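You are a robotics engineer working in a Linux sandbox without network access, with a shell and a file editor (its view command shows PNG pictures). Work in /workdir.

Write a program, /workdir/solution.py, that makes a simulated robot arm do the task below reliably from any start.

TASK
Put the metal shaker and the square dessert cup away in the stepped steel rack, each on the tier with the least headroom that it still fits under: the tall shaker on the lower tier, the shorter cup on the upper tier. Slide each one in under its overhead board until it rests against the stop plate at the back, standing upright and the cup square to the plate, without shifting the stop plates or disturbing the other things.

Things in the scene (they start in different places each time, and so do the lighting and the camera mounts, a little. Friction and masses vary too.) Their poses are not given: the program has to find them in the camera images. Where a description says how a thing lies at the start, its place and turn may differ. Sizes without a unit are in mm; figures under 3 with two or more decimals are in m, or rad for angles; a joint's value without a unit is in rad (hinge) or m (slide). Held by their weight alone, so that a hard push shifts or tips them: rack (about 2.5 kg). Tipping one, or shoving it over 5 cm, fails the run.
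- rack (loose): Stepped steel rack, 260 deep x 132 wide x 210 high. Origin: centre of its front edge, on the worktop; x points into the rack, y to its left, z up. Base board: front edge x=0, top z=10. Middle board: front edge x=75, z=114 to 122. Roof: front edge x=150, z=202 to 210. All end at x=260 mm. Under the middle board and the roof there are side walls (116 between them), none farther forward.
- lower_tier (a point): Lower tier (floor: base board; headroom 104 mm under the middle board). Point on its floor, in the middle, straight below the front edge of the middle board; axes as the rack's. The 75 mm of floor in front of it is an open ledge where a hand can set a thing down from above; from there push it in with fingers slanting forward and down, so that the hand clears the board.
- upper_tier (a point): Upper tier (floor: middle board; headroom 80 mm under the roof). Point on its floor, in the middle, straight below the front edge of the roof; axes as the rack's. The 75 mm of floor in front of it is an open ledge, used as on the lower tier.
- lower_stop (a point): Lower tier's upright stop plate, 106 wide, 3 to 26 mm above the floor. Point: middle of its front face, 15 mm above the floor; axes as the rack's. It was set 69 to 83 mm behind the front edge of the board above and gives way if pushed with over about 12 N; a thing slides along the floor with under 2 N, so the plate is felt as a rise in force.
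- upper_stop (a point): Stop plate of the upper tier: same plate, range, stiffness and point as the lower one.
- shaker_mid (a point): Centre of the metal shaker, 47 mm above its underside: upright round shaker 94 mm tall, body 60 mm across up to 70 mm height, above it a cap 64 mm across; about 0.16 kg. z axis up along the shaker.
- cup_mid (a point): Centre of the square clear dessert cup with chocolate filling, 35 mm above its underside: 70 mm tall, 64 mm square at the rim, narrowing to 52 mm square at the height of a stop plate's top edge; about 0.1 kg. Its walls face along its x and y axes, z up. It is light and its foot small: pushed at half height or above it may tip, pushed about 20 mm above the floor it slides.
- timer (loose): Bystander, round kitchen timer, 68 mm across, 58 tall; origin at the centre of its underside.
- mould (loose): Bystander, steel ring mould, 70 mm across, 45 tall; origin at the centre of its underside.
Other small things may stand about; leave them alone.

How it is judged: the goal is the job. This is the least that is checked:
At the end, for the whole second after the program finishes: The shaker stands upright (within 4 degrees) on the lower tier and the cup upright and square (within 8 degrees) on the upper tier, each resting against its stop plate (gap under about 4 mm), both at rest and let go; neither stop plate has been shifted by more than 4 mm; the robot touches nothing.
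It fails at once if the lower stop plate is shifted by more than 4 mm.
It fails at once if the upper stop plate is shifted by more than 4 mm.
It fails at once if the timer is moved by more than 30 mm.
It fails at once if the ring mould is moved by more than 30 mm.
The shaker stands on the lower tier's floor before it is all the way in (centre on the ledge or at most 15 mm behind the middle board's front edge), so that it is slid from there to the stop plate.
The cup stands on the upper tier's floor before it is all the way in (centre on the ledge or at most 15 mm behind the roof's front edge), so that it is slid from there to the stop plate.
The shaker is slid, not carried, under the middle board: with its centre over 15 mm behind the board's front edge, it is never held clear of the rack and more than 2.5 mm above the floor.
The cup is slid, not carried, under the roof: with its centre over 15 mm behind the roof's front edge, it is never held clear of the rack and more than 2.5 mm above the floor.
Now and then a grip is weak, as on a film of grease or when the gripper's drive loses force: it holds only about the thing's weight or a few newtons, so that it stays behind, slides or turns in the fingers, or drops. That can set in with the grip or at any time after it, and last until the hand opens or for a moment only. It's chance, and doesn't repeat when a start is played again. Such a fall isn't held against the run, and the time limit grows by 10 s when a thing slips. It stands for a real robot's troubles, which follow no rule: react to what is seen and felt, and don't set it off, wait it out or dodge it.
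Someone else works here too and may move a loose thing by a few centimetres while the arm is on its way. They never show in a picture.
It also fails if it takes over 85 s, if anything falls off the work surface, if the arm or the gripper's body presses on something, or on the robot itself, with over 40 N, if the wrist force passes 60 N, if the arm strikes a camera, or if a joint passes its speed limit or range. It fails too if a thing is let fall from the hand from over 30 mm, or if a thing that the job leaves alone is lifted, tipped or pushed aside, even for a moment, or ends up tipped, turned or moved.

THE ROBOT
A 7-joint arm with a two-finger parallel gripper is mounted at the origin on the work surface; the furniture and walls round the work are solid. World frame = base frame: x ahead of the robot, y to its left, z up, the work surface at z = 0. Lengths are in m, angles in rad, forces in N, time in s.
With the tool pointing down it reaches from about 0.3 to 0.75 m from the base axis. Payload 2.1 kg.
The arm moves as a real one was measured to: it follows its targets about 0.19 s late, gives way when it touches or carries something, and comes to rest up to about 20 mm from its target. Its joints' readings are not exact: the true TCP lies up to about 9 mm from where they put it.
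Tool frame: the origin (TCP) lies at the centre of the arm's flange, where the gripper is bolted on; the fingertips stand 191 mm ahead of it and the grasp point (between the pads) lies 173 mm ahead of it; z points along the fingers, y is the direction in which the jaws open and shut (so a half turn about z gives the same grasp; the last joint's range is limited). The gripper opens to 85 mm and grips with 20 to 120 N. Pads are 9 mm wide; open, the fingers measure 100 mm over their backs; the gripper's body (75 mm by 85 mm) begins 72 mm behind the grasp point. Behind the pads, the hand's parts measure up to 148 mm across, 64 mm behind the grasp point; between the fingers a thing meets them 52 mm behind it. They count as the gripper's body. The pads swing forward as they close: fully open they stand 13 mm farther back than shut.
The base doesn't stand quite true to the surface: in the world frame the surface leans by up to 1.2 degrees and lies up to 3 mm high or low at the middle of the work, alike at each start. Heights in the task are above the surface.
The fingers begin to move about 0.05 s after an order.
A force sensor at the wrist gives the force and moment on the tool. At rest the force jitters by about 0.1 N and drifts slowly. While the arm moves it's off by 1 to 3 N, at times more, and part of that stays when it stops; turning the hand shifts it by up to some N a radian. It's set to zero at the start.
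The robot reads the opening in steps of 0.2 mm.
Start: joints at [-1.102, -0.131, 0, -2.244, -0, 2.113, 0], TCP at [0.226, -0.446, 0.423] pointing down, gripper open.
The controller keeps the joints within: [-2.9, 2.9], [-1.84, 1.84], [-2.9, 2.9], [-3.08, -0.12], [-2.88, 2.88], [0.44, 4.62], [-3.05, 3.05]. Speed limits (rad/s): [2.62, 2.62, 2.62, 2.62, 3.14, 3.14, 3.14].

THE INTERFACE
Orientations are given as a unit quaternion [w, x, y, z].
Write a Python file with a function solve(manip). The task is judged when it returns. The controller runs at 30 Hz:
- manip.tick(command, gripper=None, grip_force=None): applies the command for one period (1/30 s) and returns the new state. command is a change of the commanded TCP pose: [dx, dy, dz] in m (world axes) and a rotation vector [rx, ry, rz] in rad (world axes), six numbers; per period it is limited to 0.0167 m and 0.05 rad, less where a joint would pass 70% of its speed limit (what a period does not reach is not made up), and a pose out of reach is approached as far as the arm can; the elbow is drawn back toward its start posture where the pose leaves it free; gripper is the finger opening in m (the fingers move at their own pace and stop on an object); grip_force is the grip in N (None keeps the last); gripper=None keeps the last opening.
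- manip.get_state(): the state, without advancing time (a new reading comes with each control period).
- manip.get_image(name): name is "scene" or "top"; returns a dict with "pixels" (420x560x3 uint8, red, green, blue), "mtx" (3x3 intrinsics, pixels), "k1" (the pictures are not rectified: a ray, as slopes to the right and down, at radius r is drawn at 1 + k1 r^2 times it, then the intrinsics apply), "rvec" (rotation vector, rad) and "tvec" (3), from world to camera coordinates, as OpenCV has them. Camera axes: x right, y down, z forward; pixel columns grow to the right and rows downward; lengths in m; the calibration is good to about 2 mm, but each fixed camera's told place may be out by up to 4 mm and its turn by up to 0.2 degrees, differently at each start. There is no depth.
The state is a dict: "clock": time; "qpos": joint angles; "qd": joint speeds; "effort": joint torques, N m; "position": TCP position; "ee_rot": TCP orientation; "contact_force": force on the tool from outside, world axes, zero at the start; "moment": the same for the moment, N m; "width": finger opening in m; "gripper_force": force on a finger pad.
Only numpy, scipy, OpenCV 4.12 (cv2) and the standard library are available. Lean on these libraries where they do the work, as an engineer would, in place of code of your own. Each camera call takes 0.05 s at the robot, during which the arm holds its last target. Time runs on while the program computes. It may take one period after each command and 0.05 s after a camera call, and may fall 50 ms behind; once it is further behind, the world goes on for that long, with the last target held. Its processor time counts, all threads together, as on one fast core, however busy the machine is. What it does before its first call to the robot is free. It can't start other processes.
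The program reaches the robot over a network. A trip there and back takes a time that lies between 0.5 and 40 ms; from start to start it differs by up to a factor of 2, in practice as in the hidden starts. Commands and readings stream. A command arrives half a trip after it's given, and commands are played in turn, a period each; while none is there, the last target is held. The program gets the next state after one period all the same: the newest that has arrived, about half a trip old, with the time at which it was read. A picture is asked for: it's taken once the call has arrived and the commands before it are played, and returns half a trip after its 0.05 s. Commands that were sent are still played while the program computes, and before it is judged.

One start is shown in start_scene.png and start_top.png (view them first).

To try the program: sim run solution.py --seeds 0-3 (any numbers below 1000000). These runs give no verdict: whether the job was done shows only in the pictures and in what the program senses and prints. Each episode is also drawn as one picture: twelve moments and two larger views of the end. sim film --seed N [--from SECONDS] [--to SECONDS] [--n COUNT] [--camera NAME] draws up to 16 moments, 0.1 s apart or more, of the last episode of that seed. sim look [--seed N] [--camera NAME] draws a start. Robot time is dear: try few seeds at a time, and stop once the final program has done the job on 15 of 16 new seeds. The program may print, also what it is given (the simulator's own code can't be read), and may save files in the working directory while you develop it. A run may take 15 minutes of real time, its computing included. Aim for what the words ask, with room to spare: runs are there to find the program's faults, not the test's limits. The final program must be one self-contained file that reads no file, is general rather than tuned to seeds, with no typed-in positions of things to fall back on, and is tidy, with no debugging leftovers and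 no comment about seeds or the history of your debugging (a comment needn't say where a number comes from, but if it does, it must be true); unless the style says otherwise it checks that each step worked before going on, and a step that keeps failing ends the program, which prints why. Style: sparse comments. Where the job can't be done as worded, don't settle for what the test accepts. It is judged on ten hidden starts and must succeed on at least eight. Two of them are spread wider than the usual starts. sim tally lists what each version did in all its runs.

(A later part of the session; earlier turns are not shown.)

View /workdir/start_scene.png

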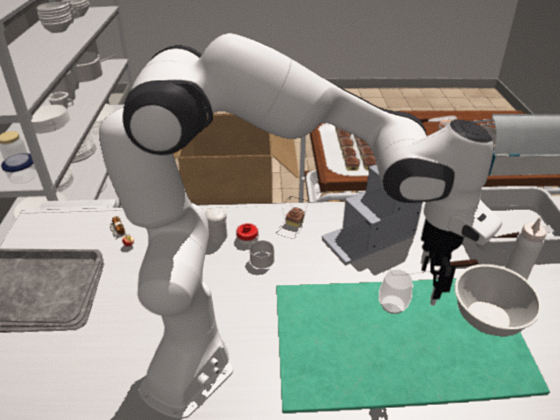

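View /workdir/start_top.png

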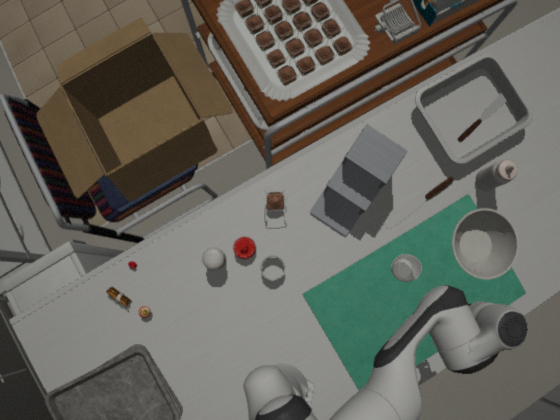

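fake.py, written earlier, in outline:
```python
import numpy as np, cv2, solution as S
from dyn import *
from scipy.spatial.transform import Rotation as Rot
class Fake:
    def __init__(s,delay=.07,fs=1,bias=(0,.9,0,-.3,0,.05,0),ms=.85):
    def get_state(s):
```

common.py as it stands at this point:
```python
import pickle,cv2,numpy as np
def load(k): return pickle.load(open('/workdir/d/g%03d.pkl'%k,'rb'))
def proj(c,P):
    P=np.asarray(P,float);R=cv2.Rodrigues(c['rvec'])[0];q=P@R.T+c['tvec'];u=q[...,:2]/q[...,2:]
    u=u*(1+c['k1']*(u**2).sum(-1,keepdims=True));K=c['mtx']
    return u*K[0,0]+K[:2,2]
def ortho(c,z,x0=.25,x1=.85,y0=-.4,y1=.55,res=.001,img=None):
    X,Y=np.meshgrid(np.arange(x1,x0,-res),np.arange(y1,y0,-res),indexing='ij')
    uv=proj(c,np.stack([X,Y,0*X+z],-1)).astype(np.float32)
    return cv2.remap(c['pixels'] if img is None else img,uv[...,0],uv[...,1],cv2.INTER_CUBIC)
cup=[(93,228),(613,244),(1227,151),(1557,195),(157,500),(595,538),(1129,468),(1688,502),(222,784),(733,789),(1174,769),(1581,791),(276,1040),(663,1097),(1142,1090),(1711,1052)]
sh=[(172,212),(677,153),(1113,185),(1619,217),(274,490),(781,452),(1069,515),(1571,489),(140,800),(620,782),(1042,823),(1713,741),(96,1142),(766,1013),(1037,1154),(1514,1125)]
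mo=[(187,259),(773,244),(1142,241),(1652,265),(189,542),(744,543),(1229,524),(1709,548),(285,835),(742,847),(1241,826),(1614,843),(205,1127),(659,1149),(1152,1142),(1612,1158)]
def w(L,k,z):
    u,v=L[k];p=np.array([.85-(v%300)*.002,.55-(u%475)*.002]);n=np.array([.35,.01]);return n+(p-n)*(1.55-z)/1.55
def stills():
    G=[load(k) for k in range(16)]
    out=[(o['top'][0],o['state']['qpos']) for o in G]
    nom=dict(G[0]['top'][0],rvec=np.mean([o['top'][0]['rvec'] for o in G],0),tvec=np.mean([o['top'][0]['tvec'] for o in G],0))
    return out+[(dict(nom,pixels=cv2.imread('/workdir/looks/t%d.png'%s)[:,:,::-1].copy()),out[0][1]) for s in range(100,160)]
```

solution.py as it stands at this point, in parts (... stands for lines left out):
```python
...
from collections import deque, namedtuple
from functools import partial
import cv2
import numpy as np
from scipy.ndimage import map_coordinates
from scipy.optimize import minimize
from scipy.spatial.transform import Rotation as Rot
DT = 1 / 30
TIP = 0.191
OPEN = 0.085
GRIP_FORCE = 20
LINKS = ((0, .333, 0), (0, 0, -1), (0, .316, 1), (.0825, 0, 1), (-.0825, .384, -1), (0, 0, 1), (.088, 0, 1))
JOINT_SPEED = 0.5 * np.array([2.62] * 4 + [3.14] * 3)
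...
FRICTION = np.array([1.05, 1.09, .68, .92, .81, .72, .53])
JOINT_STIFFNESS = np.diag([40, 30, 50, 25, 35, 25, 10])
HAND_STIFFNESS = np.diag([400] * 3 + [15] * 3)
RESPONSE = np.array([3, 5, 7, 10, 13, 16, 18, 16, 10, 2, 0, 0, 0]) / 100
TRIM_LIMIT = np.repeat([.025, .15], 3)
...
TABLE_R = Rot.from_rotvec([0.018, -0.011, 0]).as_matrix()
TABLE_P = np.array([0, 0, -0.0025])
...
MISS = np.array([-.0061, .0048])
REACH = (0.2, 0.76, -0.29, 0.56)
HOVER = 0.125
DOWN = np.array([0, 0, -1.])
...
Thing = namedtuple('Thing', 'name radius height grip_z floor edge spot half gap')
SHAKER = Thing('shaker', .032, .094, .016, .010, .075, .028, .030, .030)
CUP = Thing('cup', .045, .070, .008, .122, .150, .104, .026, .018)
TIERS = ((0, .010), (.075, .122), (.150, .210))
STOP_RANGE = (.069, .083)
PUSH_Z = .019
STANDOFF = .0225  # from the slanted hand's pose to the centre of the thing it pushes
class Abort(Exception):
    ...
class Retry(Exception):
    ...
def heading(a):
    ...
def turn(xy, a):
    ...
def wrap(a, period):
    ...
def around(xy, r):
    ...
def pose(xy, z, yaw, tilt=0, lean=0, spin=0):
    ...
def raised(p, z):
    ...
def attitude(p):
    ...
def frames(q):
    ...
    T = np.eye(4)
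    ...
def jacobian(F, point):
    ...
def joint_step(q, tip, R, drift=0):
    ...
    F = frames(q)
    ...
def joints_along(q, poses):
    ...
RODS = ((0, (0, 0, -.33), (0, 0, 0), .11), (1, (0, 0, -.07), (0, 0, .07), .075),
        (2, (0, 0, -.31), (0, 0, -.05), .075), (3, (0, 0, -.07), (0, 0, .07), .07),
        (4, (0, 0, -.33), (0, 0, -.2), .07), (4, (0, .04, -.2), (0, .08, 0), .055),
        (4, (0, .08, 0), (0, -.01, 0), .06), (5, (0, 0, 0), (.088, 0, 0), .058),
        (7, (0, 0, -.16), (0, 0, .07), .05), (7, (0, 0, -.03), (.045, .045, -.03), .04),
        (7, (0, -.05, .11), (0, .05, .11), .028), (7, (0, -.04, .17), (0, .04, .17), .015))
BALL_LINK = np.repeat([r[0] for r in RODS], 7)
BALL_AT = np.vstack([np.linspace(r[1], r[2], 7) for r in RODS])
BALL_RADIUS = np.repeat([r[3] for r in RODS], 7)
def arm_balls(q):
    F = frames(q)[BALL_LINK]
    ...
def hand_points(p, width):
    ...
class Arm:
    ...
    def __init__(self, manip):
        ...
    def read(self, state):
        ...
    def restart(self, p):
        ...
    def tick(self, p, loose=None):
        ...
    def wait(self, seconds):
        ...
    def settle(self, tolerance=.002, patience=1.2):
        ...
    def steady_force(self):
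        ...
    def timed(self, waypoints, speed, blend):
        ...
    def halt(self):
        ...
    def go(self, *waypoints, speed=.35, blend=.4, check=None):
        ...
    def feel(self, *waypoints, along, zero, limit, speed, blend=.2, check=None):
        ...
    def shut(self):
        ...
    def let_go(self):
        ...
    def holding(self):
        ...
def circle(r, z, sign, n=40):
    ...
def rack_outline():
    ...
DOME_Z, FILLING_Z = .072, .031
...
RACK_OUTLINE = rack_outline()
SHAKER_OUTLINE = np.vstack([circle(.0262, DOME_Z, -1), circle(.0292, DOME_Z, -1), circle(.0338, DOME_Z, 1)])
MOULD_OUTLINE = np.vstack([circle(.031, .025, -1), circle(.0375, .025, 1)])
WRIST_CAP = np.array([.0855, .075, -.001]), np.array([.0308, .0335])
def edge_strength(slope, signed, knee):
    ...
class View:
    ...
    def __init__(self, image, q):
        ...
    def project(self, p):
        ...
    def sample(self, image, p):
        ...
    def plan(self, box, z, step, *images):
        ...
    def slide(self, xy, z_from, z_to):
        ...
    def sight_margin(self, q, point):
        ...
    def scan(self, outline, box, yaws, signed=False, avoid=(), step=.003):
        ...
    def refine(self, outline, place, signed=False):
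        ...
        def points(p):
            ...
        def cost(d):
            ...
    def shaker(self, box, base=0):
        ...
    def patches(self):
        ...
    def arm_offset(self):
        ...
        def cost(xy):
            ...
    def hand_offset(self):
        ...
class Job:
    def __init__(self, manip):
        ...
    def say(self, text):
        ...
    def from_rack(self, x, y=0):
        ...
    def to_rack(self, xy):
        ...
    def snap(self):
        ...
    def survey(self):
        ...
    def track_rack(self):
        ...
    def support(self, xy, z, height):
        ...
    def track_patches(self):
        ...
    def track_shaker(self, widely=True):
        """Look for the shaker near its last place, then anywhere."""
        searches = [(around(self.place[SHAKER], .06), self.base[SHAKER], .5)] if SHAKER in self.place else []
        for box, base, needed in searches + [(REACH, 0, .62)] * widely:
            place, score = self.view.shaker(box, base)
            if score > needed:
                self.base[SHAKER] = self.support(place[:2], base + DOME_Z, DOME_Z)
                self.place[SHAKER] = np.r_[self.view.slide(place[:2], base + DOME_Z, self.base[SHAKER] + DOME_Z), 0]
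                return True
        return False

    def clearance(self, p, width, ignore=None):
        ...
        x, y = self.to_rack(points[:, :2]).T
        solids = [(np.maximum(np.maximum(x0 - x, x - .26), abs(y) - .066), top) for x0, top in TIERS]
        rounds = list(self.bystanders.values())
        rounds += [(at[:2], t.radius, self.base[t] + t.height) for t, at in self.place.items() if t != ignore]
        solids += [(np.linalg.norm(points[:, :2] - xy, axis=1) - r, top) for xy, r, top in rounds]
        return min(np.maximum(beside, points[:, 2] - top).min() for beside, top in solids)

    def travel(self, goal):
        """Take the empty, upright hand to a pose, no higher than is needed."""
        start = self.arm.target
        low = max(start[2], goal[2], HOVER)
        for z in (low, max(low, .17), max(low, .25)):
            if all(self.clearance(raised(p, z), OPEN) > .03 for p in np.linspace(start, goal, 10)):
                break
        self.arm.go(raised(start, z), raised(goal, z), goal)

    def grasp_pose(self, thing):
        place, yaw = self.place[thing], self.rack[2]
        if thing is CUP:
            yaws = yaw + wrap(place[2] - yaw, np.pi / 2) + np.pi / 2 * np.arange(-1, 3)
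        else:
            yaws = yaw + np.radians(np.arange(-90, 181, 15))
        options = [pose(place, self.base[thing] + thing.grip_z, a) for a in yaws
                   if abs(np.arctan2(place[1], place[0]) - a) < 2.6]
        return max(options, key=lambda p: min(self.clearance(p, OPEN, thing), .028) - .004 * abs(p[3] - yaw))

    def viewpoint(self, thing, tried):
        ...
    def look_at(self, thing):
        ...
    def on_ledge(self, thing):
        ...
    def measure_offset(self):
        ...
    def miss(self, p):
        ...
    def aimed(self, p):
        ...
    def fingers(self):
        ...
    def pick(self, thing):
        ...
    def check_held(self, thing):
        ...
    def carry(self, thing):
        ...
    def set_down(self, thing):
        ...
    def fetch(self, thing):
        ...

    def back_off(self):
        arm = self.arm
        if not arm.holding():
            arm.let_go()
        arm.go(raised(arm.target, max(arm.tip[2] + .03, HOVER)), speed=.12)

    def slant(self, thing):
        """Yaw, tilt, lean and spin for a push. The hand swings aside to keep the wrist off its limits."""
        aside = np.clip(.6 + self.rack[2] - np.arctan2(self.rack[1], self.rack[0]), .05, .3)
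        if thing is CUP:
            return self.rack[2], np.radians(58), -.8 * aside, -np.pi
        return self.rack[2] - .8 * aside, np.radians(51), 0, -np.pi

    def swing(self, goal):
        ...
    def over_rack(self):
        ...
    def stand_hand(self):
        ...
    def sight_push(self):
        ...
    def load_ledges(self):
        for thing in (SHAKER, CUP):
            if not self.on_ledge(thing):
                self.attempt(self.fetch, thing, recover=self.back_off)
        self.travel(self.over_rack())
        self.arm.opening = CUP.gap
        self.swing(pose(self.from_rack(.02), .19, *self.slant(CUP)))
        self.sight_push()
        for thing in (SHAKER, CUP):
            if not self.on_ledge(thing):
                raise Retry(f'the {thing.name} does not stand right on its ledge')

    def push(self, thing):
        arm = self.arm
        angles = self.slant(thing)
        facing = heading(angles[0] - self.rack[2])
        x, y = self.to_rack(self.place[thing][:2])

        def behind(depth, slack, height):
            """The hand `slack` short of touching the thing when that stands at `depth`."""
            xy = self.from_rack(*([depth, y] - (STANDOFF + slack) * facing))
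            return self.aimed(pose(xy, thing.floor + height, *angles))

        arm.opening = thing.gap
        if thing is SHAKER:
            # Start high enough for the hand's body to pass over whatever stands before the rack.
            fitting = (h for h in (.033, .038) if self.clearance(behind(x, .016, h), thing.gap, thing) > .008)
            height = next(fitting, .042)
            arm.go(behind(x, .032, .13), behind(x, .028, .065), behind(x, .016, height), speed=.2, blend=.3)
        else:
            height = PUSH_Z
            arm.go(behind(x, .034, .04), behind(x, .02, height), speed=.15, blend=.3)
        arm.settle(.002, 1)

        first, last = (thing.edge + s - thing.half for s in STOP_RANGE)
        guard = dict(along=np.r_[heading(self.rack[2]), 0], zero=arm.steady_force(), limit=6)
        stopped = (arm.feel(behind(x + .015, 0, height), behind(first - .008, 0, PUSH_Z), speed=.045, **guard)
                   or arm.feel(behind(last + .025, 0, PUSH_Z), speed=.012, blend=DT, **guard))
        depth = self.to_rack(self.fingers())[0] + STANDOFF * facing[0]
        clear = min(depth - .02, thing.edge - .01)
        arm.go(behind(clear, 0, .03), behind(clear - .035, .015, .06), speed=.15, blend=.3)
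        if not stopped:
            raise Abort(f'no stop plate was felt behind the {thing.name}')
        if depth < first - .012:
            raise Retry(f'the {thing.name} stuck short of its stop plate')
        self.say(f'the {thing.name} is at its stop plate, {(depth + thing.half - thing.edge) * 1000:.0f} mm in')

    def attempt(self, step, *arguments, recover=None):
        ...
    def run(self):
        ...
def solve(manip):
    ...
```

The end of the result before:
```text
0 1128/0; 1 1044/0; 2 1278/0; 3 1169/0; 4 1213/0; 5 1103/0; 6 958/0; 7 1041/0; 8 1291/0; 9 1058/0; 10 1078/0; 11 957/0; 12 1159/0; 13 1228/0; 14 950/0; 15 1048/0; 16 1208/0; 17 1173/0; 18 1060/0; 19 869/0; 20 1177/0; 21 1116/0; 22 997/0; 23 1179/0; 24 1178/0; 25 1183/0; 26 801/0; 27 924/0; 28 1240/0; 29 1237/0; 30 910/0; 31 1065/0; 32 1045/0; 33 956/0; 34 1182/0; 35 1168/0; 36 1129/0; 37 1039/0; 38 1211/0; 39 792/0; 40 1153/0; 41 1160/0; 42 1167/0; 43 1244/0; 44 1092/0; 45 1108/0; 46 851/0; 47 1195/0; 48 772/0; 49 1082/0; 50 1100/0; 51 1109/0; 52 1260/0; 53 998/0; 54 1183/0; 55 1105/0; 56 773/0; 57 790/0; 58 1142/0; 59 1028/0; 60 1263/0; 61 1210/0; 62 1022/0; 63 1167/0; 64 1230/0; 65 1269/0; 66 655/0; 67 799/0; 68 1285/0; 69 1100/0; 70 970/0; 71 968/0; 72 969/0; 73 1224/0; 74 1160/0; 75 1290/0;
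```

```bash
cd /workdir && cat > fp.py <<'E'
from common import *
import solution as S,pickle
cv2.setNumThreads(1)
R=[]
def two(v,base=0):
    p,s=v.shaker(S.REACH,base); f=v.free.copy()
    cv2.circle(v.free,np.round(v.project(np.r_[p[:2],.07])).astype(int).tolist(),10,0,-1); p2,s2=v.shaker(S.REACH,base); v.free=f
    return p,s,p2,s2
for k,(im,q) in enumerate(stills()):
    v=S.View(im,q);p,s,p2,s2=two(v);R.append((s,s2,k,*p[:2],*p2[:2]))
R=np.array(R);np.set_printoptions(precision=2,suppress=True,linewidth=200)
print(R[np.argsort(R[:,0])[:6]]);print(R[np.argsort(-R[:,1])[:8]])
for k in list(range(2,17)):
    log,ims=pickle.load(open('runs/r%03d.pkl'%k,'rb'));o=[]
    for n,im,st in ims[:-2]:
        v=S.View(im,st['qpos']);p,s,p2,s2=two(v);o.append('%.0f:%.2f/%.2f'%(st['clock'],s,s2))
    print(k,*o)
E
OMP_NUM_THREADS=1 python3 fp.py
```

```text
[[ 0.65  0.45 66.    0.36  0.21  0.44  0.52]
 [ 0.77  0.38 48.    0.44  0.05  0.47  0.55]
 [ 0.77  0.44 56.    0.34  0.28  0.43  0.52]
 [ 0.79  0.27 57.    0.32  0.33  0.54  0.26]
 [ 0.79  0.4  39.    0.61  0.01  0.46  0.51]
 [ 0.8   0.4  67.    0.4   0.17  0.51  0.52]]
[[ 0.85  0.53 46.    0.48  0.26  0.4   0.02]
 [ 1.19  0.5  47.    0.55  0.11  0.46  0.53]
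 [ 1.28  0.49 68.    0.44  0.17  0.46  0.54]
 [ 1.22  0.48 73.    0.4   0.18  0.43  0.54]
 [ 0.97  0.47 70.    0.49  0.15  0.45  0.55]
 [ 1.21  0.47 38.    0.4   0.26  0.44  0.55]
 [ 1.06  0.46  9.    0.48  0.25  0.44  0.54]
 [ 1.    0.46 22.    0.36  0.25  0.43  0.55]]
2 0:1.21/0.39 3:1.21/0.37 4:0.39/0.27 9:0.37/0.35 14:0.88/0.44 16:0.89/0.46 22:0.39/0.31 29:0.30/0.34
3 0:1.10/0.38 2:1.10/0.73 4:0.40/0.32 9:0.61/0.38 14:0.89/0.42 16:0.88/0.42 23:0.53/0.42 29:0.44/0.40
4 0:1.28/0.40 3:1.27/0.45 5:0.44/0.36 11:0.43/0.36 16:0.43/0.38 17:1.12/0.39 23:0.40/0.38 30:0.41/0.39
5 0:1.29/0.40 3:1.28/0.39 5:0.44/0.38 11:0.39/0.39 16:0.94/0.38 17:0.94/0.40 23:0.39/0.37 29:0.42/0.31
6 0:0.96/0.44 4:0.96/0.40 5:0.41/0.29 11:0.37/0.37 16:0.79/0.43 18:0.86/0.35 24:0.43/0.29 30:0.32/0.28
7 0:1.04/0.40 3:0.94/0.45 5:0.41/0.34 11:0.43/0.37 16:0.40/0.35 17:1.05/0.41 23:0.41/0.35 29:0.49/0.45
8 0:1.17/0.39 3:0.82/0.42 5:0.40/0.21 10:0.43/0.38 16:0.93/0.39 17:0.92/0.46 24:0.41/0.34 29:0.38/0.23
9 0:0.96/0.43 2:0.96/0.43 4:0.43/0.29 9:0.39/0.38 15:0.83/0.40 16:0.83/0.45 23:0.44/0.38 29:0.35/0.38
10 0:1.06/0.46 4:1.10/0.29 5:0.40/0.26 12:0.42/0.30 17:0.86/0.42 18:0.88/0.40 24:0.47/0.40 30:0.39/0.34
11 0:1.16/0.39 4:1.16/0.39 5:0.43/0.36 11:0.43/0.37 17:0.40/0.26 18:1.06/0.39 24:0.47/0.31 30:0.24/0.39
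12 0:1.08/0.31 4:1.07/0.30 5:0.34/0.30 11:1.11/0.34 12:0.34/0.30 19:0.24/0.35 24:0.94/0.32 26:0.93/0.30 32:0.27/0.24 38:0.28/0.21
13 0:1.23/0.37 3:1.22/0.30 5:0.36/0.28 34:1.28/0.34 35:1.27/0.33
14 0:1.23/0.37 3:1.21/0.31 5:0.38/0.33 11:1.25/0.34 12:1.25/0.33 14:1.24/0.35 18:1.24/0.35 21:1.26/0.32 26:1.25/0.37 30:1.26/0.27 37:1.24/0.36 39:1.25/0.33 44:1.26/0.41
15 0:0.95/0.45 4:0.84/0.38 5:0.40/0.33 11:0.73/0.33 13:0.33/0.37 19:0.70/0.40 22:0.40/0.33 30:0.83/0.34 32:0.33/0.30 37:0.67/0.42 39:0.32/0.36 40:0.98/0.39 45:0.42/0.35 47:0.98/0.37 53:0.38/0.35 56:0.87/0.39 61:0.42/0.38
16 0:1.05/0.43 4:1.10/0.35 5:0.31/0.28 10:1.14/0.33 12:0.35/0.27 18:1.14/0.44 22:0.35/0.31 29:1.13/0.47 31:0.37/0.30 37:1.10/0.38 39:1.03/0.39 40:1.04/0.43 45:1.04/0.40 47:1.03/0.44 53:1.04/0.38 56:1.04/0.42 63:1.03/0.37 66:1.03/0.42 71:1.03/0.39
```

```bash
cd /workdir && python3 - <<'E'
s=open('solution.py').read()
a=s.index('        """Look for the shaker near its last place'); b=s.index("            place, score = self.view.shaker(box, base)")
s=s[:a]+'''        """Look for the shaker near its last place, then anywhere. Tells whether it was seen."""
        if SHAKER in self.place:
            near = around(self.place[SHAKER], .06), self.base[SHAKER]
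            searches = [(*near, .5), (REACH, 0, .62)] if widely else [(*near, .7)]
        else:
            searches = [(REACH, 0, .45)]
        for box, base, needed in searches:
'''+s[b:]
open('solution.py','w').write(s)
E
cat > off.py <<'E'
import numpy as np,solution as S,pickle,sys,io,contextlib
from fake import Fake
from multiprocessing import Pool
np.set_printoptions(precision=2,suppress=True,linewidth=200)
log,ims=pickle.load(open('runs/r005.pkl','rb'));V=S.View(ims[0][1],ims[0][2]['qpos'])
V.hand_offset=lambda:None;V.arm_offset=lambda:(np.zeros(2),1)
LO=np.array([-2.9,-1.84,-2.9,-3.08,-2.88,.44,-3.05]);HI=np.array([2.9,1.84,2.9,-.12,2.88,4.62,3.05]);VM=np.array([2.62]*4+[3.14]*3)
_feel=S.Arm.feel
def feel(self,*w,**k):
    if k['speed']<.025:
        p=self.timed(w,k['speed'],k['blend'])
        for x in p[:int(len(p)*(.45 if k['along'][2] else .66))]: self.tick(x,k['along'])
        self.halt();return True
    return _feel(self,*w,**k)
S.Arm.feel=feel
def one(a):
    rack,sh,cup,again=a
    class M(Fake):
        def tick(s,c,g=None,f=None):
            st=Fake.tick(s,c,.0594 if g==0 else g);L.append((st['qpos'],abs(st['qd'])/VM,np.linalg.norm(j.arm.tip-j.arm.due[:3]) if j.arm.target[4]>.85 else 0,j.clearance(np.r_[j.arm.tip,j.arm.due[3:]],s.w,S.SHAKER if j.base[S.SHAKER]==0 else S.CUP) if j.rack is not None and .05<j.arm.due[4]<.85 else 1));return st
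    class J(S.Job):
        n=0
        def snap(s): s.view=V;return V
        def survey(s): s.snap();s.rack=np.array(rack);s.place={S.SHAKER:np.r_[sh,0],S.CUP:np.array(cup)}
        def track_rack(s):pass
        def track_patches(s):
            if again and s.arm.target[4]>.5 and not s.n: s.n=1;s.place[S.CUP]=np.array(cup);s.base[S.CUP]=0
            return True
        def track_shaker(s,widely=True):return True
    L=[];m=M(.11);j=J(m);o=io.StringIO()
    try:
        with contextlib.redirect_stdout(o): j.run()
        r='ok'
    except Exception as e: r=repr(e)
    q=np.array([l[0] for l in L]);mg=np.minimum(q-LO,HI-q).min(0)
    return '%s %s %s %s t=%.0f margin %.2f(j%d) speed %.2f err %.0f clr %.0f'%(np.array(rack),np.array(sh),np.array(cup),r,m.t,mg.min(),mg.argmin()+1,np.max([l[1] for l in L]),1e3*max(l[2] for l in L),1e3*min(l[3] for l in L))
if __name__=='__main__':
    rng=np.random.default_rng(0);A=[]
    for i,(x,y,yaw) in enumerate([(x,y,yaw) for x in(.39,.5) for y in(-.2,-.04) for yaw in(-.95,-.62,-.3)]):
        P=[(.3,.4),(.64,.08),(.33,.1),(.52,.33)]
        A.append(((x,y,yaw),P[i%4],(*P[(i+1+i//4)%4],rng.uniform(-.8,.8)),i%3==0))
    for r in Pool(4).map(one,A): print(r)
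E
time OMP_NUM_THREADS=1 python3 off.py; python3 - <<'E'
import sys;sys.path.insert(0,'/workdir')
from common import *
import solution as S
R=[]
for im,q in stills():
    v=S.View(im,q);R.append(v.refine(S.RACK_OUTLINE,v.scan(S.RACK_OUTLINE,(.3,.7,-.35,.15),np.arange(-1.4,.3,.035)))[0])
print(np.min(R,0),np.max(R,0))
E
```

```text
[ 0.39 -0.2  -0.95] [0.3 0.4] [0.64 0.08 0.22] ok t=67 margin -2.45(j1) speed 0.43 err 8 clr 42
[ 0.39 -0.2  -0.62] [0.64 0.08] [ 0.33  0.1  -0.37] ok t=46 margin 0.12(j4) speed 0.52 err 10 clr 39
[ 0.39 -0.2  -0.3 ] [0.33 0.1 ] [ 0.52  0.33 -0.73] ok t=48 margin -0.30(j5) speed 0.55 err 9 clr 37
[ 0.39 -0.04 -0.95] [0.52 0.33] [ 0.3   0.4  -0.77] ok t=68 margin 0.15(j4) speed 0.39 err 8 clr 43
[ 0.39 -0.04 -0.62] [0.3 0.4] [0.33 0.1  0.5 ] ok t=46 margin -2.35(j2) speed 0.46 err 11 clr 41
[ 0.39 -0.04 -0.3 ] [0.64 0.08] [0.52 0.33 0.66] ok t=47 margin -0.03(j4) speed 0.50 err 13 clr 40
[ 0.5  -0.2  -0.95] [0.33 0.1 ] [0.3  0.4  0.17] ok t=70 margin 0.19(j4) speed 0.43 err 8 clr 41
[ 0.5  -0.2  -0.62] [0.52 0.33] [0.64 0.08 0.37] ok t=47 margin 0.37(j4) speed 0.50 err 8 clr 39
[ 0.5 -0.2 -0.3] [0.3 0.4] [0.52 0.33 0.07] ok t=49 margin -1.96(j2) speed 0.48 err 11 clr 42
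[ 0.5  -0.04 -0.95] [0.64 0.08] [0.3 0.4 0.7] ok t=68 margin 0.36(j4) speed 0.36 err 7 clr 43
[ 0.5  -0.04 -0.62] [0.33 0.1 ] [0.64 0.08 0.51] ok t=45 margin 0.19(j4) speed 0.44 err 9 clr 41
[ 0.5  -0.04 -0.3 ] [0.52 0.33] [ 0.33  0.1  -0.8 ] ok t=48 margin 0.17(j4) speed 0.50 err 9 clr 39
[ 0.39226571 -0.1880937  -0.76929458] [ 0.50931441  0.01866458 -0.50890841]

real	0m24.990s
user	1m26.905s
sys	0m0.288s
```

```bash
cd /workdir && sed -i 's/^    q=np.array(\[l\[0\] for l in L\]);/    q=np.array([l[0] for l in L]);one.q=q;one.T=TT;/; s/^    L=\[\];m=M/    L=[];TT=[];m=M/; s/st=Fake.tick(s,c,.0594 if g==0 else g);/st=Fake.tick(s,c,.0594 if g==0 else g);TT.append(j.arm.target);/' off.py && cat > o2.py <<'E'
from off import *
print(one(((.39,-.04,-.62),(.3,.4),(.33,.1,.5),False)))
for i in range(0,len(one.q),30): print(i/30,one.q[i],one.T[i])
print(one(((.39,-.2,-.3),(.33,.1),(.52,.33,-.73),False)))
for i in range(600,len(one.q),30): print(i/30,one.q[i],one.T[i])
E
OMP_NUM_THREADS=1 python3 o2.py
```

```text
[ 0.39 -0.04 -0.62] [0.3 0.4] [0.33 0.1  0.5 ] ok t=46 margin -2.35(j2) speed 0.46 err 11 clr 41
0.0 [-1.1  -0.13 -0.   -2.24  0.    2.11 -0.  ] [ 0.23 -0.44  0.24 -1.1   0.    0.    0.  ]
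1.0 [-0.94 -0.69  0.13 -2.71  0.12  1.98  0.07] [ 0.22 -0.14  0.24 -0.92  0.    0.    0.  ]
2.0 [-0.28 -1.31  0.65 -2.85  0.65  1.61  0.65] [ 0.22  0.21  0.24 -0.72  0.    0.    0.  ]
3.0 [-0.32 -0.98  1.28 -2.53  1.02  1.91  0.92] [ 0.22  0.37  0.12 -0.62  0.    0.    0.  ]
4.0 [-0.65 -0.89  1.5  -2.36  1.03  2.    0.85] [ 0.31  0.4   0.11 -0.62  0.    0.    0.  ]
5.0 [-0.75 -0.91  1.56 -2.3   1.08  1.99  0.81] [ 0.31  0.4   0.1  -0.62  0.    0.    0.  ]
6.0 [-0.8  -1.07  1.66 -2.3   1.27  1.96  0.74] [ 0.31  0.4   0.04 -0.62  0.    0.    0.  ]
7.0 [-0.82 -1.27  1.69 -2.29  1.44  1.87  0.69] [ 0.31  0.4   0.02 -0.62  0.    0.    0.  ]
8.0 [-0.8  -1.43  1.59 -2.28  1.49  1.69  0.69] [ 0.31  0.4   0.08 -0.62  0.    0.    0.  ]
9.0 [-0.82 -1.5   1.39 -2.37  1.4   1.51  0.56] [ 0.33  0.3   0.11 -0.62  0.    0.    0.  ]
10.0 [-1.1  -1.53  1.34 -2.62  1.39  1.5   0.02] [ 0.38  0.08  0.11 -0.62  0.    0.    0.  ]
11.0 [-1.66 -1.48  1.37 -2.53  1.39  1.52 -0.44] [ 0.42 -0.06  0.11 -0.62  0.    0.    0.  ]
12.0 [-1.68 -1.5   1.41 -2.52  1.43  1.53 -0.44] [ 0.42 -0.06  0.09 -0.62  0.    0.    0.  ]
13.0 [-1.68 -1.58  1.55 -2.54  1.58  1.53 -0.45] [ 0.42 -0.06  0.04 -0.62  0.    0.    0.  ]
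14.0 [-1.67 -1.64  1.6  -2.54  1.65  1.53 -0.45] [ 0.42 -0.06  0.02 -0.62  0.    0.    0.  ]
15.0 [-1.71 -1.69  1.39 -2.52  1.53  1.36 -0.47] [ 0.42 -0.06  0.12 -0.62  0.    0.    0.  ]
16.0 [-1.47 -1.83  1.27 -2.65  1.45  1.19  0.06] [ 0.36  0.02  0.12 -1.07  0.    0.    0.  ]
17.0 [-1.15 -1.97  1.35 -2.74  1.56  1.12  0.36] [ 0.34  0.1   0.08 -1.07  0.    0.    0.  ]
18.0 [-1.1  -2.02  1.45 -2.76  1.66  1.11  0.41] [ 0.34  0.1   0.06 -1.07  0.    0.    0.  ]
19.0 [-0.99 -2.02  1.67 -2.77  1.84  1.2   0.48] [ 0.34  0.1   0.01 -1.07  0.    0.    0.  ]
20.0 [-0.99 -1.97  1.68 -2.77  1.84  1.24  0.48] [ 0.34  0.1   0.01 -1.07  0.    0.    0.  ]
21.0 [-1.14 -1.93  1.34 -2.74  1.53  1.16  0.38] [ 0.34  0.09  0.11 -1.05  0.    0.    0.  ]
22.0 [-1.73 -1.8   1.17 -2.47  1.43  1.14 -0.29] [ 0.44 -0.06  0.17 -0.68  0.    0.    0.  ]
23.0 [-2.05 -1.76  1.19 -2.24  1.51  1.14 -0.5 ] [ 0.48 -0.11  0.17 -0.62  0.    0.    0.  ]
24.0 [-2.09 -1.91  1.15 -2.26  1.63  1.02 -0.5 ] [ 0.48 -0.11  0.14 -0.62  0.    0.    0.  ]
25.0 [-2.14 -2.09  1.13 -2.28  1.76  0.91 -0.47] [ 0.48 -0.11  0.13 -0.62  0.    0.    0.  ]
26.0 [-2.34 -2.18  0.88 -2.24  1.79  0.7  -0.48] [ 0.48 -0.11  0.2  -0.62  0.    0.    0.  ]
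27.0 [-2.48 -2.17  0.69 -2.19  1.76  0.58 -0.57] [ 0.47 -0.1   0.23 -0.62  0.08 -0.1  -0.25]
28.0 [-2.52 -2.6   0.32 -2.41  1.74  0.66 -1.54] [ 0.44 -0.08  0.23 -0.62  0.45 -0.41 -1.38]
29.0 [-2.52 -3.14  0.13 -2.86  1.97  0.89 -2.44] [ 0.42 -0.06  0.2  -0.62  0.87 -0.22 -2.71]
30.0 [-2.54 -3.85  0.11 -3.18  2.27  1.31 -2.54] [ 0.41 -0.05  0.18 -0.62  1.01 -0.07 -3.14]
31.0 [-2.7  -3.91  0.15 -3.07  2.44  1.51 -2.49] [ 0.44 -0.08  0.14 -0.62  1.01 -0.07 -3.14]
32.0 [-2.78 -3.82  0.16 -3.01  2.5   1.55 -2.55] [ 0.47 -0.1   0.14 -0.62  1.01 -0.07 -3.14]
33.0 [-2.87 -3.68  0.18 -2.9   2.57  1.58 -2.64] [ 0.51 -0.12  0.14 -0.62  1.01 -0.07 -3.14]
34.0 [-2.94 -3.58  0.18 -2.82  2.61  1.6  -2.69] [ 0.53 -0.14  0.14 -0.62  1.01 -0.07 -3.14]
35.0 [-2.99 -3.55  0.14 -2.79  2.62  1.62 -2.72] [ 0.54 -0.14  0.14 -0.62  1.01 -0.07 -3.14]
36.0 [-3.03 -3.51  0.12 -2.76  2.63  1.63 -2.74] [ 0.55 -0.15  0.14 -0.62  1.01 -0.07 -3.14]
37.0 [-2.99 -3.69 -0.03 -2.96  2.46  1.57 -2.7 ] [ 0.46 -0.09  0.17 -0.62  1.01 -0.07 -3.14]
38.0 [-2.75 -3.9  -0.21 -3.15  2.17  1.4  -2.48] [ 0.37 -0.02  0.11 -0.69  0.89 -0.   -3.14]
39.0 [-2.75 -4.18 -0.09 -3.05  2.31  1.64 -2.2 ] [ 0.38 -0.03  0.04 -0.69  0.89  0.   -3.14]
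40.0 [-2.79 -4.1  -0.01 -3.01  2.41  1.64 -2.25] [ 0.42 -0.06  0.04 -0.69  0.89  0.   -3.14]
41.0 [-2.85 -3.98  0.07 -2.91  2.52  1.66 -2.32] [ 0.45 -0.08  0.03 -0.69  0.89  0.   -3.14]
42.0 [-2.89 -3.91  0.09 -2.86  2.56  1.68 -2.37] [ 0.47 -0.09  0.03 -0.69  0.89  0.   -3.14]
43.0 [-2.92 -3.87  0.09 -2.83  2.57  1.69 -2.4 ] [ 0.48 -0.1   0.03 -0.69  0.89  0.   -3.14]
44.0 [-2.95 -3.83  0.09 -2.8   2.59  1.69 -2.43] [ 0.48 -0.1   0.03 -0.69  0.89  0.   -3.14]
45.0 [-2.84 -4.11 -0.13 -3.05  2.31  1.64 -2.3 ] [ 0.39 -0.03  0.07 -0.69  0.89  0.   -3.14]
[ 0.39 -0.2  -0.3 ] [0.33 0.1 ] [ 0.52  0.33 -0.73] ok t=48 margin -0.30(j5) speed 0.55 err 9 clr 37
20.0 [ 0.42  0.52  0.14 -1.97 -0.1   2.5   1.35] [ 0.53  0.33  0.01 -0.73  0.    0.    0.  ]
21.0 [ 0.43  0.36  0.13 -1.95 -0.05  2.34  1.32] [ 0.53  0.33  0.1  -0.73  0.    0.    0.  ]
22.0 [ 0.32  0.13  0.01 -2.21  0.02  2.35  0.97] [ 0.51  0.14  0.13 -0.63  0.    0.    0.  ]
23.0 [ 0.09 -0.06 -0.17 -2.36  0.01  2.31  0.44] [ 0.49 -0.08  0.16 -0.5   0.    0.    0.  ]
24.0 [-0.17  0.06 -0.29 -2.21  0.05  2.27 -0.18] [ 0.49 -0.24  0.17 -0.3   0.    0.    0.  ]
25.0 [-0.24  0.1  -0.22 -2.18  0.05  2.28 -0.2 ] [ 0.49 -0.24  0.14 -0.3   0.    0.    0.  ]
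26.0 [-0.3   0.14 -0.16 -2.2   0.06  2.34 -0.2 ] [ 0.49 -0.24  0.12 -0.3   0.    0.    0.  ]
27.0 [-0.34  0.1  -0.13 -2.17  0.05  2.26 -0.2 ] [ 0.49 -0.24  0.19 -0.3   0.    0.    0.  ]
28.0 [-0.36 -0.01 -0.09 -2.12  0.02  2.13 -0.19] [ 0.49 -0.23  0.23 -0.3   0.04 -0.07 -0.14]
29.0 [-0.36 -0.28  0.01 -2.55 -0.63  2.53 -0.61] [ 0.46 -0.22  0.23 -0.3   0.4  -0.46 -1.23]
30.0 [-0.53 -0.44 -0.01 -2.81 -1.7   2.96 -0.94] [ 0.43 -0.21  0.21 -0.3   0.77 -0.45 -2.38]
31.0 [-0.2  -0.48 -0.38 -2.87 -3.07  2.85 -0.5 ] [ 0.41 -0.21  0.19 -0.3   1.01 -0.24 -3.14]
32.0 [-0.17 -0.23 -0.34 -2.82 -3.16  2.66 -0.33] [ 0.45 -0.22  0.14 -0.3   1.01 -0.24 -3.14]
33.0 [-0.23 -0.18 -0.25 -2.78 -3.17  2.64 -0.29] [ 0.46 -0.22  0.14 -0.3   1.01 -0.24 -3.14]
34.0 [-0.28 -0.05 -0.17 -2.65 -3.16  2.66 -0.26] [ 0.51 -0.24  0.14 -0.3   1.01 -0.24 -3.14]
35.0 [-0.31  0.06 -0.12 -2.5  -3.15  2.69 -0.25] [ 0.55 -0.25  0.14 -0.3   1.01 -0.24 -3.14]
36.0 [-0.34  0.1  -0.09 -2.45 -3.14  2.7  -0.25] [ 0.56 -0.25  0.14 -0.3   1.01 -0.24 -3.14]
37.0 [-0.35  0.13 -0.07 -2.41 -3.13  2.72 -0.25] [ 0.57 -0.26  0.14 -0.3   1.01 -0.24 -3.14]
38.0 [-0.37  0.12 -0.06 -2.41 -3.13  2.72 -0.25] [ 0.53 -0.24  0.15 -0.3   1.01 -0.24 -3.14]
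39.0 [-0.41 -0.27 -0.06 -2.75 -3.18  2.77 -0.24] [ 0.44 -0.21  0.17 -0.35  0.99 -0.19 -3.14]
40.0 [-0.39 -0.19 -0.04 -2.96 -3.    2.59 -0.04] [ 0.38 -0.19  0.04 -0.54  0.89  0.   -3.14]
41.0 [-0.39 -0.01 -0.04 -2.9  -3.01  2.5  -0.01] [ 0.38 -0.19  0.04 -0.54  0.89  0.   -3.14]
42.0 [-0.39  0.05 -0.03 -2.82 -3.01  2.52 -0.01] [ 0.42 -0.2   0.04 -0.54  0.89  0.   -3.14]
43.0 [-0.39  0.17 -0.02 -2.68 -2.99  2.54 -0.02] [ 0.46 -0.22  0.03 -0.54  0.89  0.   -3.14]
44.0 [-0.39  0.23 -0.02 -2.6  -2.98  2.56 -0.03] [ 0.48 -0.22  0.03 -0.54  0.89  0.   -3.14]
45.0 [-0.39  0.25 -0.01 -2.56 -2.97  2.58 -0.04] [ 0.49 -0.23  0.03 -0.54  0.89  0.   -3.14]
46.0 [-0.39  0.27 -0.01 -2.52 -2.97  2.6  -0.04] [ 0.49 -0.23  0.03 -0.54  0.89  0.   -3.14]
47.0 [-0.41 -0.03 -0.01 -2.85 -3.    2.59 -0.03] [ 0.39 -0.19  0.07 -0.54  0.89  0.   -3.14]
```

```bash
cd /workdir && python3 - <<'E'
s=open('solution.py').read()
a=s.index('    def travel(self, goal)'); b=s.index("    def grasp_pose")
s=s[:a]+'''    def travel(self, goal):
        """Take the empty, upright hand to a pose, round the base and no higher than is needed."""
        path = np.linspace(self.arm.target, goal, 10)
        radii = np.hypot(path[:, 0], path[:, 1])
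        path[:, :2] *= np.maximum(1, min(.4, radii[0], radii[-1]) / radii)[:, None]
        low = max(path[0, 2], goal[2], HOVER)
        for z in (low, max(low, .17), max(low, .25)):
            path[:, 2] = z
            if all(self.clearance(p, OPEN) > .03 for p in path):
                break
        self.arm.go(*path, goal)

'''+s[b:]
open('solution.py','w').write(s)
E
cat > o3.py <<'E'
from off import *
from common import stills
import os
if not os.path.exists('racks.npy'):
    R=[]
    for im,q in stills():
        v=S.View(im,q);r=v.refine(S.RACK_OUTLINE,v.scan(S.RACK_OUTLINE,(.3,.7,-.35,.15),np.arange(-1.4,.3,.035)))[0];R.append(np.r_[r,v.shaker(S.REACH)[0][:2],[b for a,b in v.patches() if a=='cup'][0]])
    np.save('racks.npy',R)
R=np.load('racks.npy');rel=R[:,2]-np.arctan2(R[:,1],R[:,0]);print(np.sort(rel)[[0,1,2,38,-6,-5,-4,-3,-2,-1]]);print(R.mean(0),R.min(0),R.max(0));print(np.corrcoef(R[:,:3].T))
c=R[:,:2]+S.heading(R[:,2])*.13;print('centre',c.min(0),c.max(0),np.corrcoef(np.c_[c,R[:,2]].T))
m=R.mean(0);A=[]
idx=list(np.argsort(-rel)[:4])+list(np.argsort(R[:,0])[:2])+list(np.argsort(rel)[:1])+list(np.argsort(-R[:,4])[:1])
for f in (1,1.5):
    for i in idx:
        r=R[i].copy();r[:3]=m[:3]+f*(r[:3]-m[:3]);A.append((r[:3],r[3:5],r[5:8],False))
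for r in Pool(4).map(one,A): print(r)
E
OMP_NUM_THREADS=1 python3 o3.py;OMP_NUM_THREADS=1 python3 off.py
```

```text
[-0.76 -0.69 -0.67 -0.42 -0.28 -0.25 -0.23 -0.22 -0.17 -0.17]
[ 0.45 -0.1  -0.64  0.45  0.17  0.45  0.17 -0.04] [ 0.39 -0.19 -0.77  0.32 -0.06  0.33 -0.05 -0.78] [ 0.51  0.02 -0.51  0.62  0.4   0.62  0.42  0.77]
[[ 1.   -0.05 -0.  ]
 [-0.05  1.   -0.01]
 [-0.   -0.01  1.  ]]
centre [ 0.5  -0.26] [ 0.61 -0.07] [[ 1.   -0.01  0.21]
 [-0.01  1.    0.18]
 [ 0.21  0.18  1.  ]]
[ 0.45 -0.19 -0.56] [0.5  0.01] [ 0.41  0.21 -0.7 ] ok t=45 margin 0.26(j4) speed 0.51 err 9 clr 39
[ 0.4  -0.15 -0.54] [ 0.57 -0.  ] [0.45 0.17 0.56] ok t=45 margin 0.08(j4) speed 0.51 err 11 clr 39
[ 0.44 -0.16 -0.57] [0.35 0.27] [ 0.43 -0.02 -0.25] ok t=45 margin 0.23(j4) speed 0.50 err 10 clr 39
[ 0.45 -0.14 -0.53] [0.34 0.36] [ 0.47  0.16 -0.04] ok t=48 margin 0.24(j4) speed 0.49 err 10 clr 39
[ 0.39 -0.09 -0.59] [0.37 0.21] [ 0.47  0.05 -0.78] ok t=44 margin 0.03(j4) speed 0.43 err 12 clr 40
[ 0.4  -0.15 -0.54] [ 0.57 -0.  ] [0.45 0.17 0.56] ok t=45 margin 0.08(j4) speed 0.51 err 11 clr 39
[ 0.46  0.02 -0.72] [0.32 0.33] [0.47 0.17 0.01] ok t=46 margin 0.30(j4) speed 0.32 err 8 clr 42
[ 0.46 -0.03 -0.55] [0.4 0.4] [ 0.51  0.17 -0.57] ok t=47 margin 0.20(j4) speed 0.48 err 10 clr 41
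[ 0.45 -0.23 -0.52] [0.5  0.01] [ 0.41  0.21 -0.7 ] ok t=46 margin 0.15(j5) speed 0.53 err 8 clr 38
[ 0.37 -0.18 -0.49] [ 0.57 -0.  ] [0.45 0.17 0.56] ok t=46 margin 0.02(j4) speed 0.54 err 11 clr 39
[ 0.44 -0.19 -0.54] [0.35 0.27] [ 0.43 -0.02 -0.25] ok t=46 margin 0.24(j4) speed 0.52 err 9 clr 39
[ 0.46 -0.16 -0.47] [0.34 0.36] [ 0.47  0.16 -0.04] ok t=48 margin 0.26(j4) speed 0.52 err 9 clr 39
[ 0.36 -0.09 -0.57] [0.37 0.21] [ 0.47  0.05 -0.78] ok t=45 margin -0.08(j4) speed 0.42 err 13 clr 41
[ 0.37 -0.18 -0.49] [ 0.57 -0.  ] [0.45 0.17 0.56] ok t=46 margin 0.02(j4) speed 0.54 err 11 clr 39
[ 0.47  0.08 -0.76] [0.32 0.33] [0.47 0.17 0.01] ok t=45 margin 0.41(j4) speed 0.51 err 7 clr 43
[ 0.46  0.01 -0.51] [0.4 0.4] [ 0.51  0.17 -0.57] ok t=47 margin 0.20(j4) speed 0.45 err 10 clr 41
[ 0.39 -0.2  -0.95] [0.3 0.4] [0.64 0.08 0.22] ok t=68 margin 0.15(j4) speed 0.43 err 11 clr 41
[ 0.39 -0.2  -0.62] [0.64 0.08] [ 0.33  0.1  -0.37] ok t=46 margin 0.12(j4) speed 0.52 err 10 clr 39
[ 0.39 -0.2  -0.3 ] [0.33 0.1 ] [ 0.52  0.33 -0.73] ok t=48 margin -0.30(j5) speed 0.55 err 9 clr 37
[ 0.39 -0.04 -0.95] [0.52 0.33] [ 0.3   0.4  -0.77] ok t=68 margin 0.15(j4) speed 0.35 err 8 clr 43
[ 0.39 -0.04 -0.62] [0.3 0.4] [0.33 0.1  0.5 ] ok t=46 margin -0.00(j4) speed 0.39 err 12 clr 42
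[ 0.39 -0.04 -0.3 ] [0.64 0.08] [0.52 0.33 0.66] ok t=47 margin -0.03(j4) speed 0.50 err 13 clr 40
[ 0.5  -0.2  -0.95] [0.33 0.1 ] [0.3  0.4  0.17] ok t=71 margin 0.19(j4) speed 0.43 err 8 clr 41
[ 0.5  -0.2  -0.62] [0.52 0.33] [0.64 0.08 0.37] ok t=48 margin 0.43(j4) speed 0.50 err 8 clr 39
[ 0.5 -0.2 -0.3] [0.3 0.4] [0.52 0.33 0.07] ok t=50 margin -0.12(j5) speed 0.53 err 7 clr 37
[ 0.5  -0.04 -0.95] [0.64 0.08] [0.3 0.4 0.7] ok t=68 margin 0.37(j4) speed 0.36 err 7 clr 43
[ 0.5  -0.04 -0.62] [0.33 0.1 ] [0.64 0.08 0.51] ok t=45 margin 0.19(j4) speed 0.44 err 9 clr 41
[ 0.5  -0.04 -0.3 ] [0.52 0.33] [ 0.33  0.1  -0.8 ] ok t=46 margin 0.17(j4) speed 0.50 err 9 clr 39
```

```bash
cd /workdir && python3 - <<'E'
s=open('solution.py').read()
def rep(a,b,n=1):
    global s
    assert s.count(a)==n,(a,s.count(a)); s=s.replace(a,b)
rep("def slant(self, thing):","def slant(self, thing, depth=0):")
rep("np.radians(51), 0, -np.pi","np.radians(51 if depth > thing.edge else 43), 0, -np.pi")
rep("""        angles = self.slant(thing)
        facing = heading(angles[0] - self.rack[2])
""","""        facing = heading(self.slant(thing)[0] - self.rack[2])
""")
rep("thing.floor + height, *angles))","thing.floor + height, *self.slant(thing, depth)))")
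rep("self.from_rack(.02), .19,","self.from_rack(.035), .205,")
open('solution.py','w').write(s)
E
OMP_NUM_THREADS=1 python3 o3.py | tail -16;OMP_NUM_THREADS=1 python3 off.py; python3 - <<'E'
import numpy as np,pickle
R=np.load('/workdir/racks.npy');seeds=list(range(16))+list(range(100,160))
rel=R[:,2]-np.arctan2(R[:,1],R[:,0])
print('near',[(seeds[i],R[i,:3].round(2).tolist()) for i in np.argsort(np.hypot(R[:,0],R[:,1]))[:4]]);print('rel',[(seeds[i],rel[i].round(2)) for i in np.argsort(-rel)[:3]]);print('far',[(seeds[i],R[i,:3].round(2).tolist()) for i in np.argsort(-np.hypot(R[:,0],R[:,1]))[:3]])
for k in range(2,13):
    log,_=pickle.load(open('/workdir/runs/r%03d.pkl'%k,'rb'));q=np.array([s['qpos'] for s in log]);print(k,q.min(0).round(2)[[3,4]],end=' ')
E
grep -n "def stills" -A12 common.py
```

```text
[ 0.45 -0.19 -0.56] [0.5  0.01] [ 0.41  0.21 -0.7 ] ok t=46 margin 0.26(j4) speed 0.51 err 7 clr -31
[ 0.4  -0.15 -0.54] [ 0.57 -0.  ] [0.45 0.17 0.56] ok t=45 margin 0.13(j4) speed 0.51 err 7 clr -30
[ 0.44 -0.16 -0.57] [0.35 0.27] [ 0.43 -0.02 -0.25] ok t=46 margin 0.27(j4) speed 0.50 err 7 clr -31
[ 0.45 -0.14 -0.53] [0.34 0.36] [ 0.47  0.16 -0.04] ok t=48 margin 0.29(j4) speed 0.49 err 6 clr -31
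[ 0.39 -0.09 -0.59] [0.37 0.21] [ 0.47  0.05 -0.78] ok t=45 margin 0.06(j4) speed 0.44 err 8 clr -31
[ 0.4  -0.15 -0.54] [ 0.57 -0.  ] [0.45 0.17 0.56] ok t=45 margin 0.13(j4) speed 0.51 err 7 clr -30
[ 0.46  0.02 -0.72] [0.32 0.33] [0.47 0.17 0.01] ok t=46 margin 0.31(j4) speed 0.32 err 6 clr -32
[ 0.46 -0.03 -0.55] [0.4 0.4] [ 0.51  0.17 -0.57] ok t=47 margin 0.23(j4) speed 0.48 err 6 clr -29
[ 0.45 -0.23 -0.52] [0.5  0.01] [ 0.41  0.21 -0.7 ] ok t=46 margin 0.15(j5) speed 0.53 err 7 clr -31
[ 0.37 -0.18 -0.49] [ 0.57 -0.  ] [0.45 0.17 0.56] ok t=46 margin 0.11(j5) speed 0.54 err 7 clr -32
[ 0.44 -0.19 -0.54] [0.35 0.27] [ 0.43 -0.02 -0.25] ok t=46 margin 0.28(j5) speed 0.52 err 7 clr -32
[ 0.46 -0.16 -0.47] [0.34 0.36] [ 0.47  0.16 -0.04] ok t=48 margin 0.30(j5) speed 0.52 err 7 clr -31
[ 0.36 -0.09 -0.57] [0.37 0.21] [ 0.47  0.05 -0.78] ok t=45 margin -0.05(j4) speed 0.48 err 8 clr -30
[ 0.37 -0.18 -0.49] [ 0.57 -0.  ] [0.45 0.17 0.56] ok t=46 margin 0.11(j5) speed 0.54 err 7 clr -32
[ 0.47  0.08 -0.76] [0.32 0.33] [0.47 0.17 0.01] ok t=45 margin 0.41(j4) speed 0.51 err 7 clr -31
[ 0.46  0.01 -0.51] [0.4 0.4] [ 0.51  0.17 -0.57] ok t=46 margin 0.23(j4) speed 0.45 err 6 clr -30
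[ 0.39 -0.2  -0.95] [0.3 0.4] [0.64 0.08 0.22] ok t=67 margin 0.18(j4) speed 0.44 err 7 clr -28
[ 0.39 -0.2  -0.62] [0.64 0.08] [ 0.33  0.1  -0.37] ok t=46 margin 0.18(j4) speed 0.52 err 7 clr -31
[ 0.39 -0.2  -0.3 ] [0.33 0.1 ] [ 0.52  0.33 -0.73] ok t=48 margin -0.30(j5) speed 0.55 err 7 clr -32
[ 0.39 -0.04 -0.95] [0.52 0.33] [ 0.3   0.4  -0.77] ok t=68 margin 0.14(j4) speed 0.35 err 7 clr -32
[ 0.39 -0.04 -0.62] [0.3 0.4] [0.33 0.1  0.5 ] ok t=46 margin 0.01(j4) speed 0.43 err 8 clr -29
[ 0.39 -0.04 -0.3 ] [0.64 0.08] [0.52 0.33 0.66] ok t=47 margin 0.00(j4) speed 0.50 err 8 clr -31
[ 0.5  -0.2  -0.95] [0.33 0.1 ] [0.3  0.4  0.17] ok t=70 margin 0.19(j4) speed 0.43 err 6 clr -31
[ 0.5  -0.2  -0.62] [0.52 0.33] [0.64 0.08 0.37] ok t=49 margin 0.47(j4) speed 0.50 err 6 clr -31
[ 0.5 -0.2 -0.3] [0.3 0.4] [0.52 0.33 0.07] ok t=50 margin -0.12(j5) speed 0.53 err 7 clr -30
[ 0.5  -0.04 -0.95] [0.64 0.08] [0.3 0.4 0.7] ok t=68 margin 0.37(j4) speed 0.36 err 6 clr -32
[ 0.5  -0.04 -0.62] [0.33 0.1 ] [0.64 0.08 0.51] ok t=45 margin 0.19(j4) speed 0.44 err 6 clr -30
[ 0.5  -0.04 -0.3 ] [0.52 0.33] [ 0.33  0.1  -0.8 ] ok t=46 margin 0.17(j4) speed 0.49 err 6 clr -31
near [(149, [0.39, -0.09, -0.59]), (110, [0.41, -0.05, -0.65]), (121, [0.41, -0.08, -0.61]), (103, [0.41, -0.07, -0.55])]
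rel [(107, np.float64(-0.17)), (124, np.float64(-0.17)), (129, np.float64(-0.22))]
far [(128, [0.51, -0.09, -0.64]), (12, [0.5, -0.11, -0.71]), (151, [0.5, -0.11, -0.58])]
2 [-2.85 -2.29] 3 [-2.79 -2.29] 4 [-2.76 -2.28] 5 [-2.81 -2.18] 6 [-2.92 -2.26] 7 [-2.84 -2.27] 8 [-2.89 -2.23] 9 [-2.81 -2.24] 10 [-2.87 -2.36] 11 [-2.87 -2.2 ] 12 [-2.83 -2.25] 16:def stills():
17-    G=[load(k) for k in range(16)]
18-    out=[(o['top'][0],o['state']['qpos']) for o in G]
19-    nom=dict(G[0]['top'][0],rvec=np.mean([o['top'][0]['rvec'] for o in G],0),tvec=np.mean([o['top'][0]['tvec'] for o in G],0))
20-    return out+[(dict(nom,pixels=cv2.imread('/workdir/looks/t%d.png'%s)[:,:,::-1].copy()),out[0][1]) for s in range(100,160)]
```

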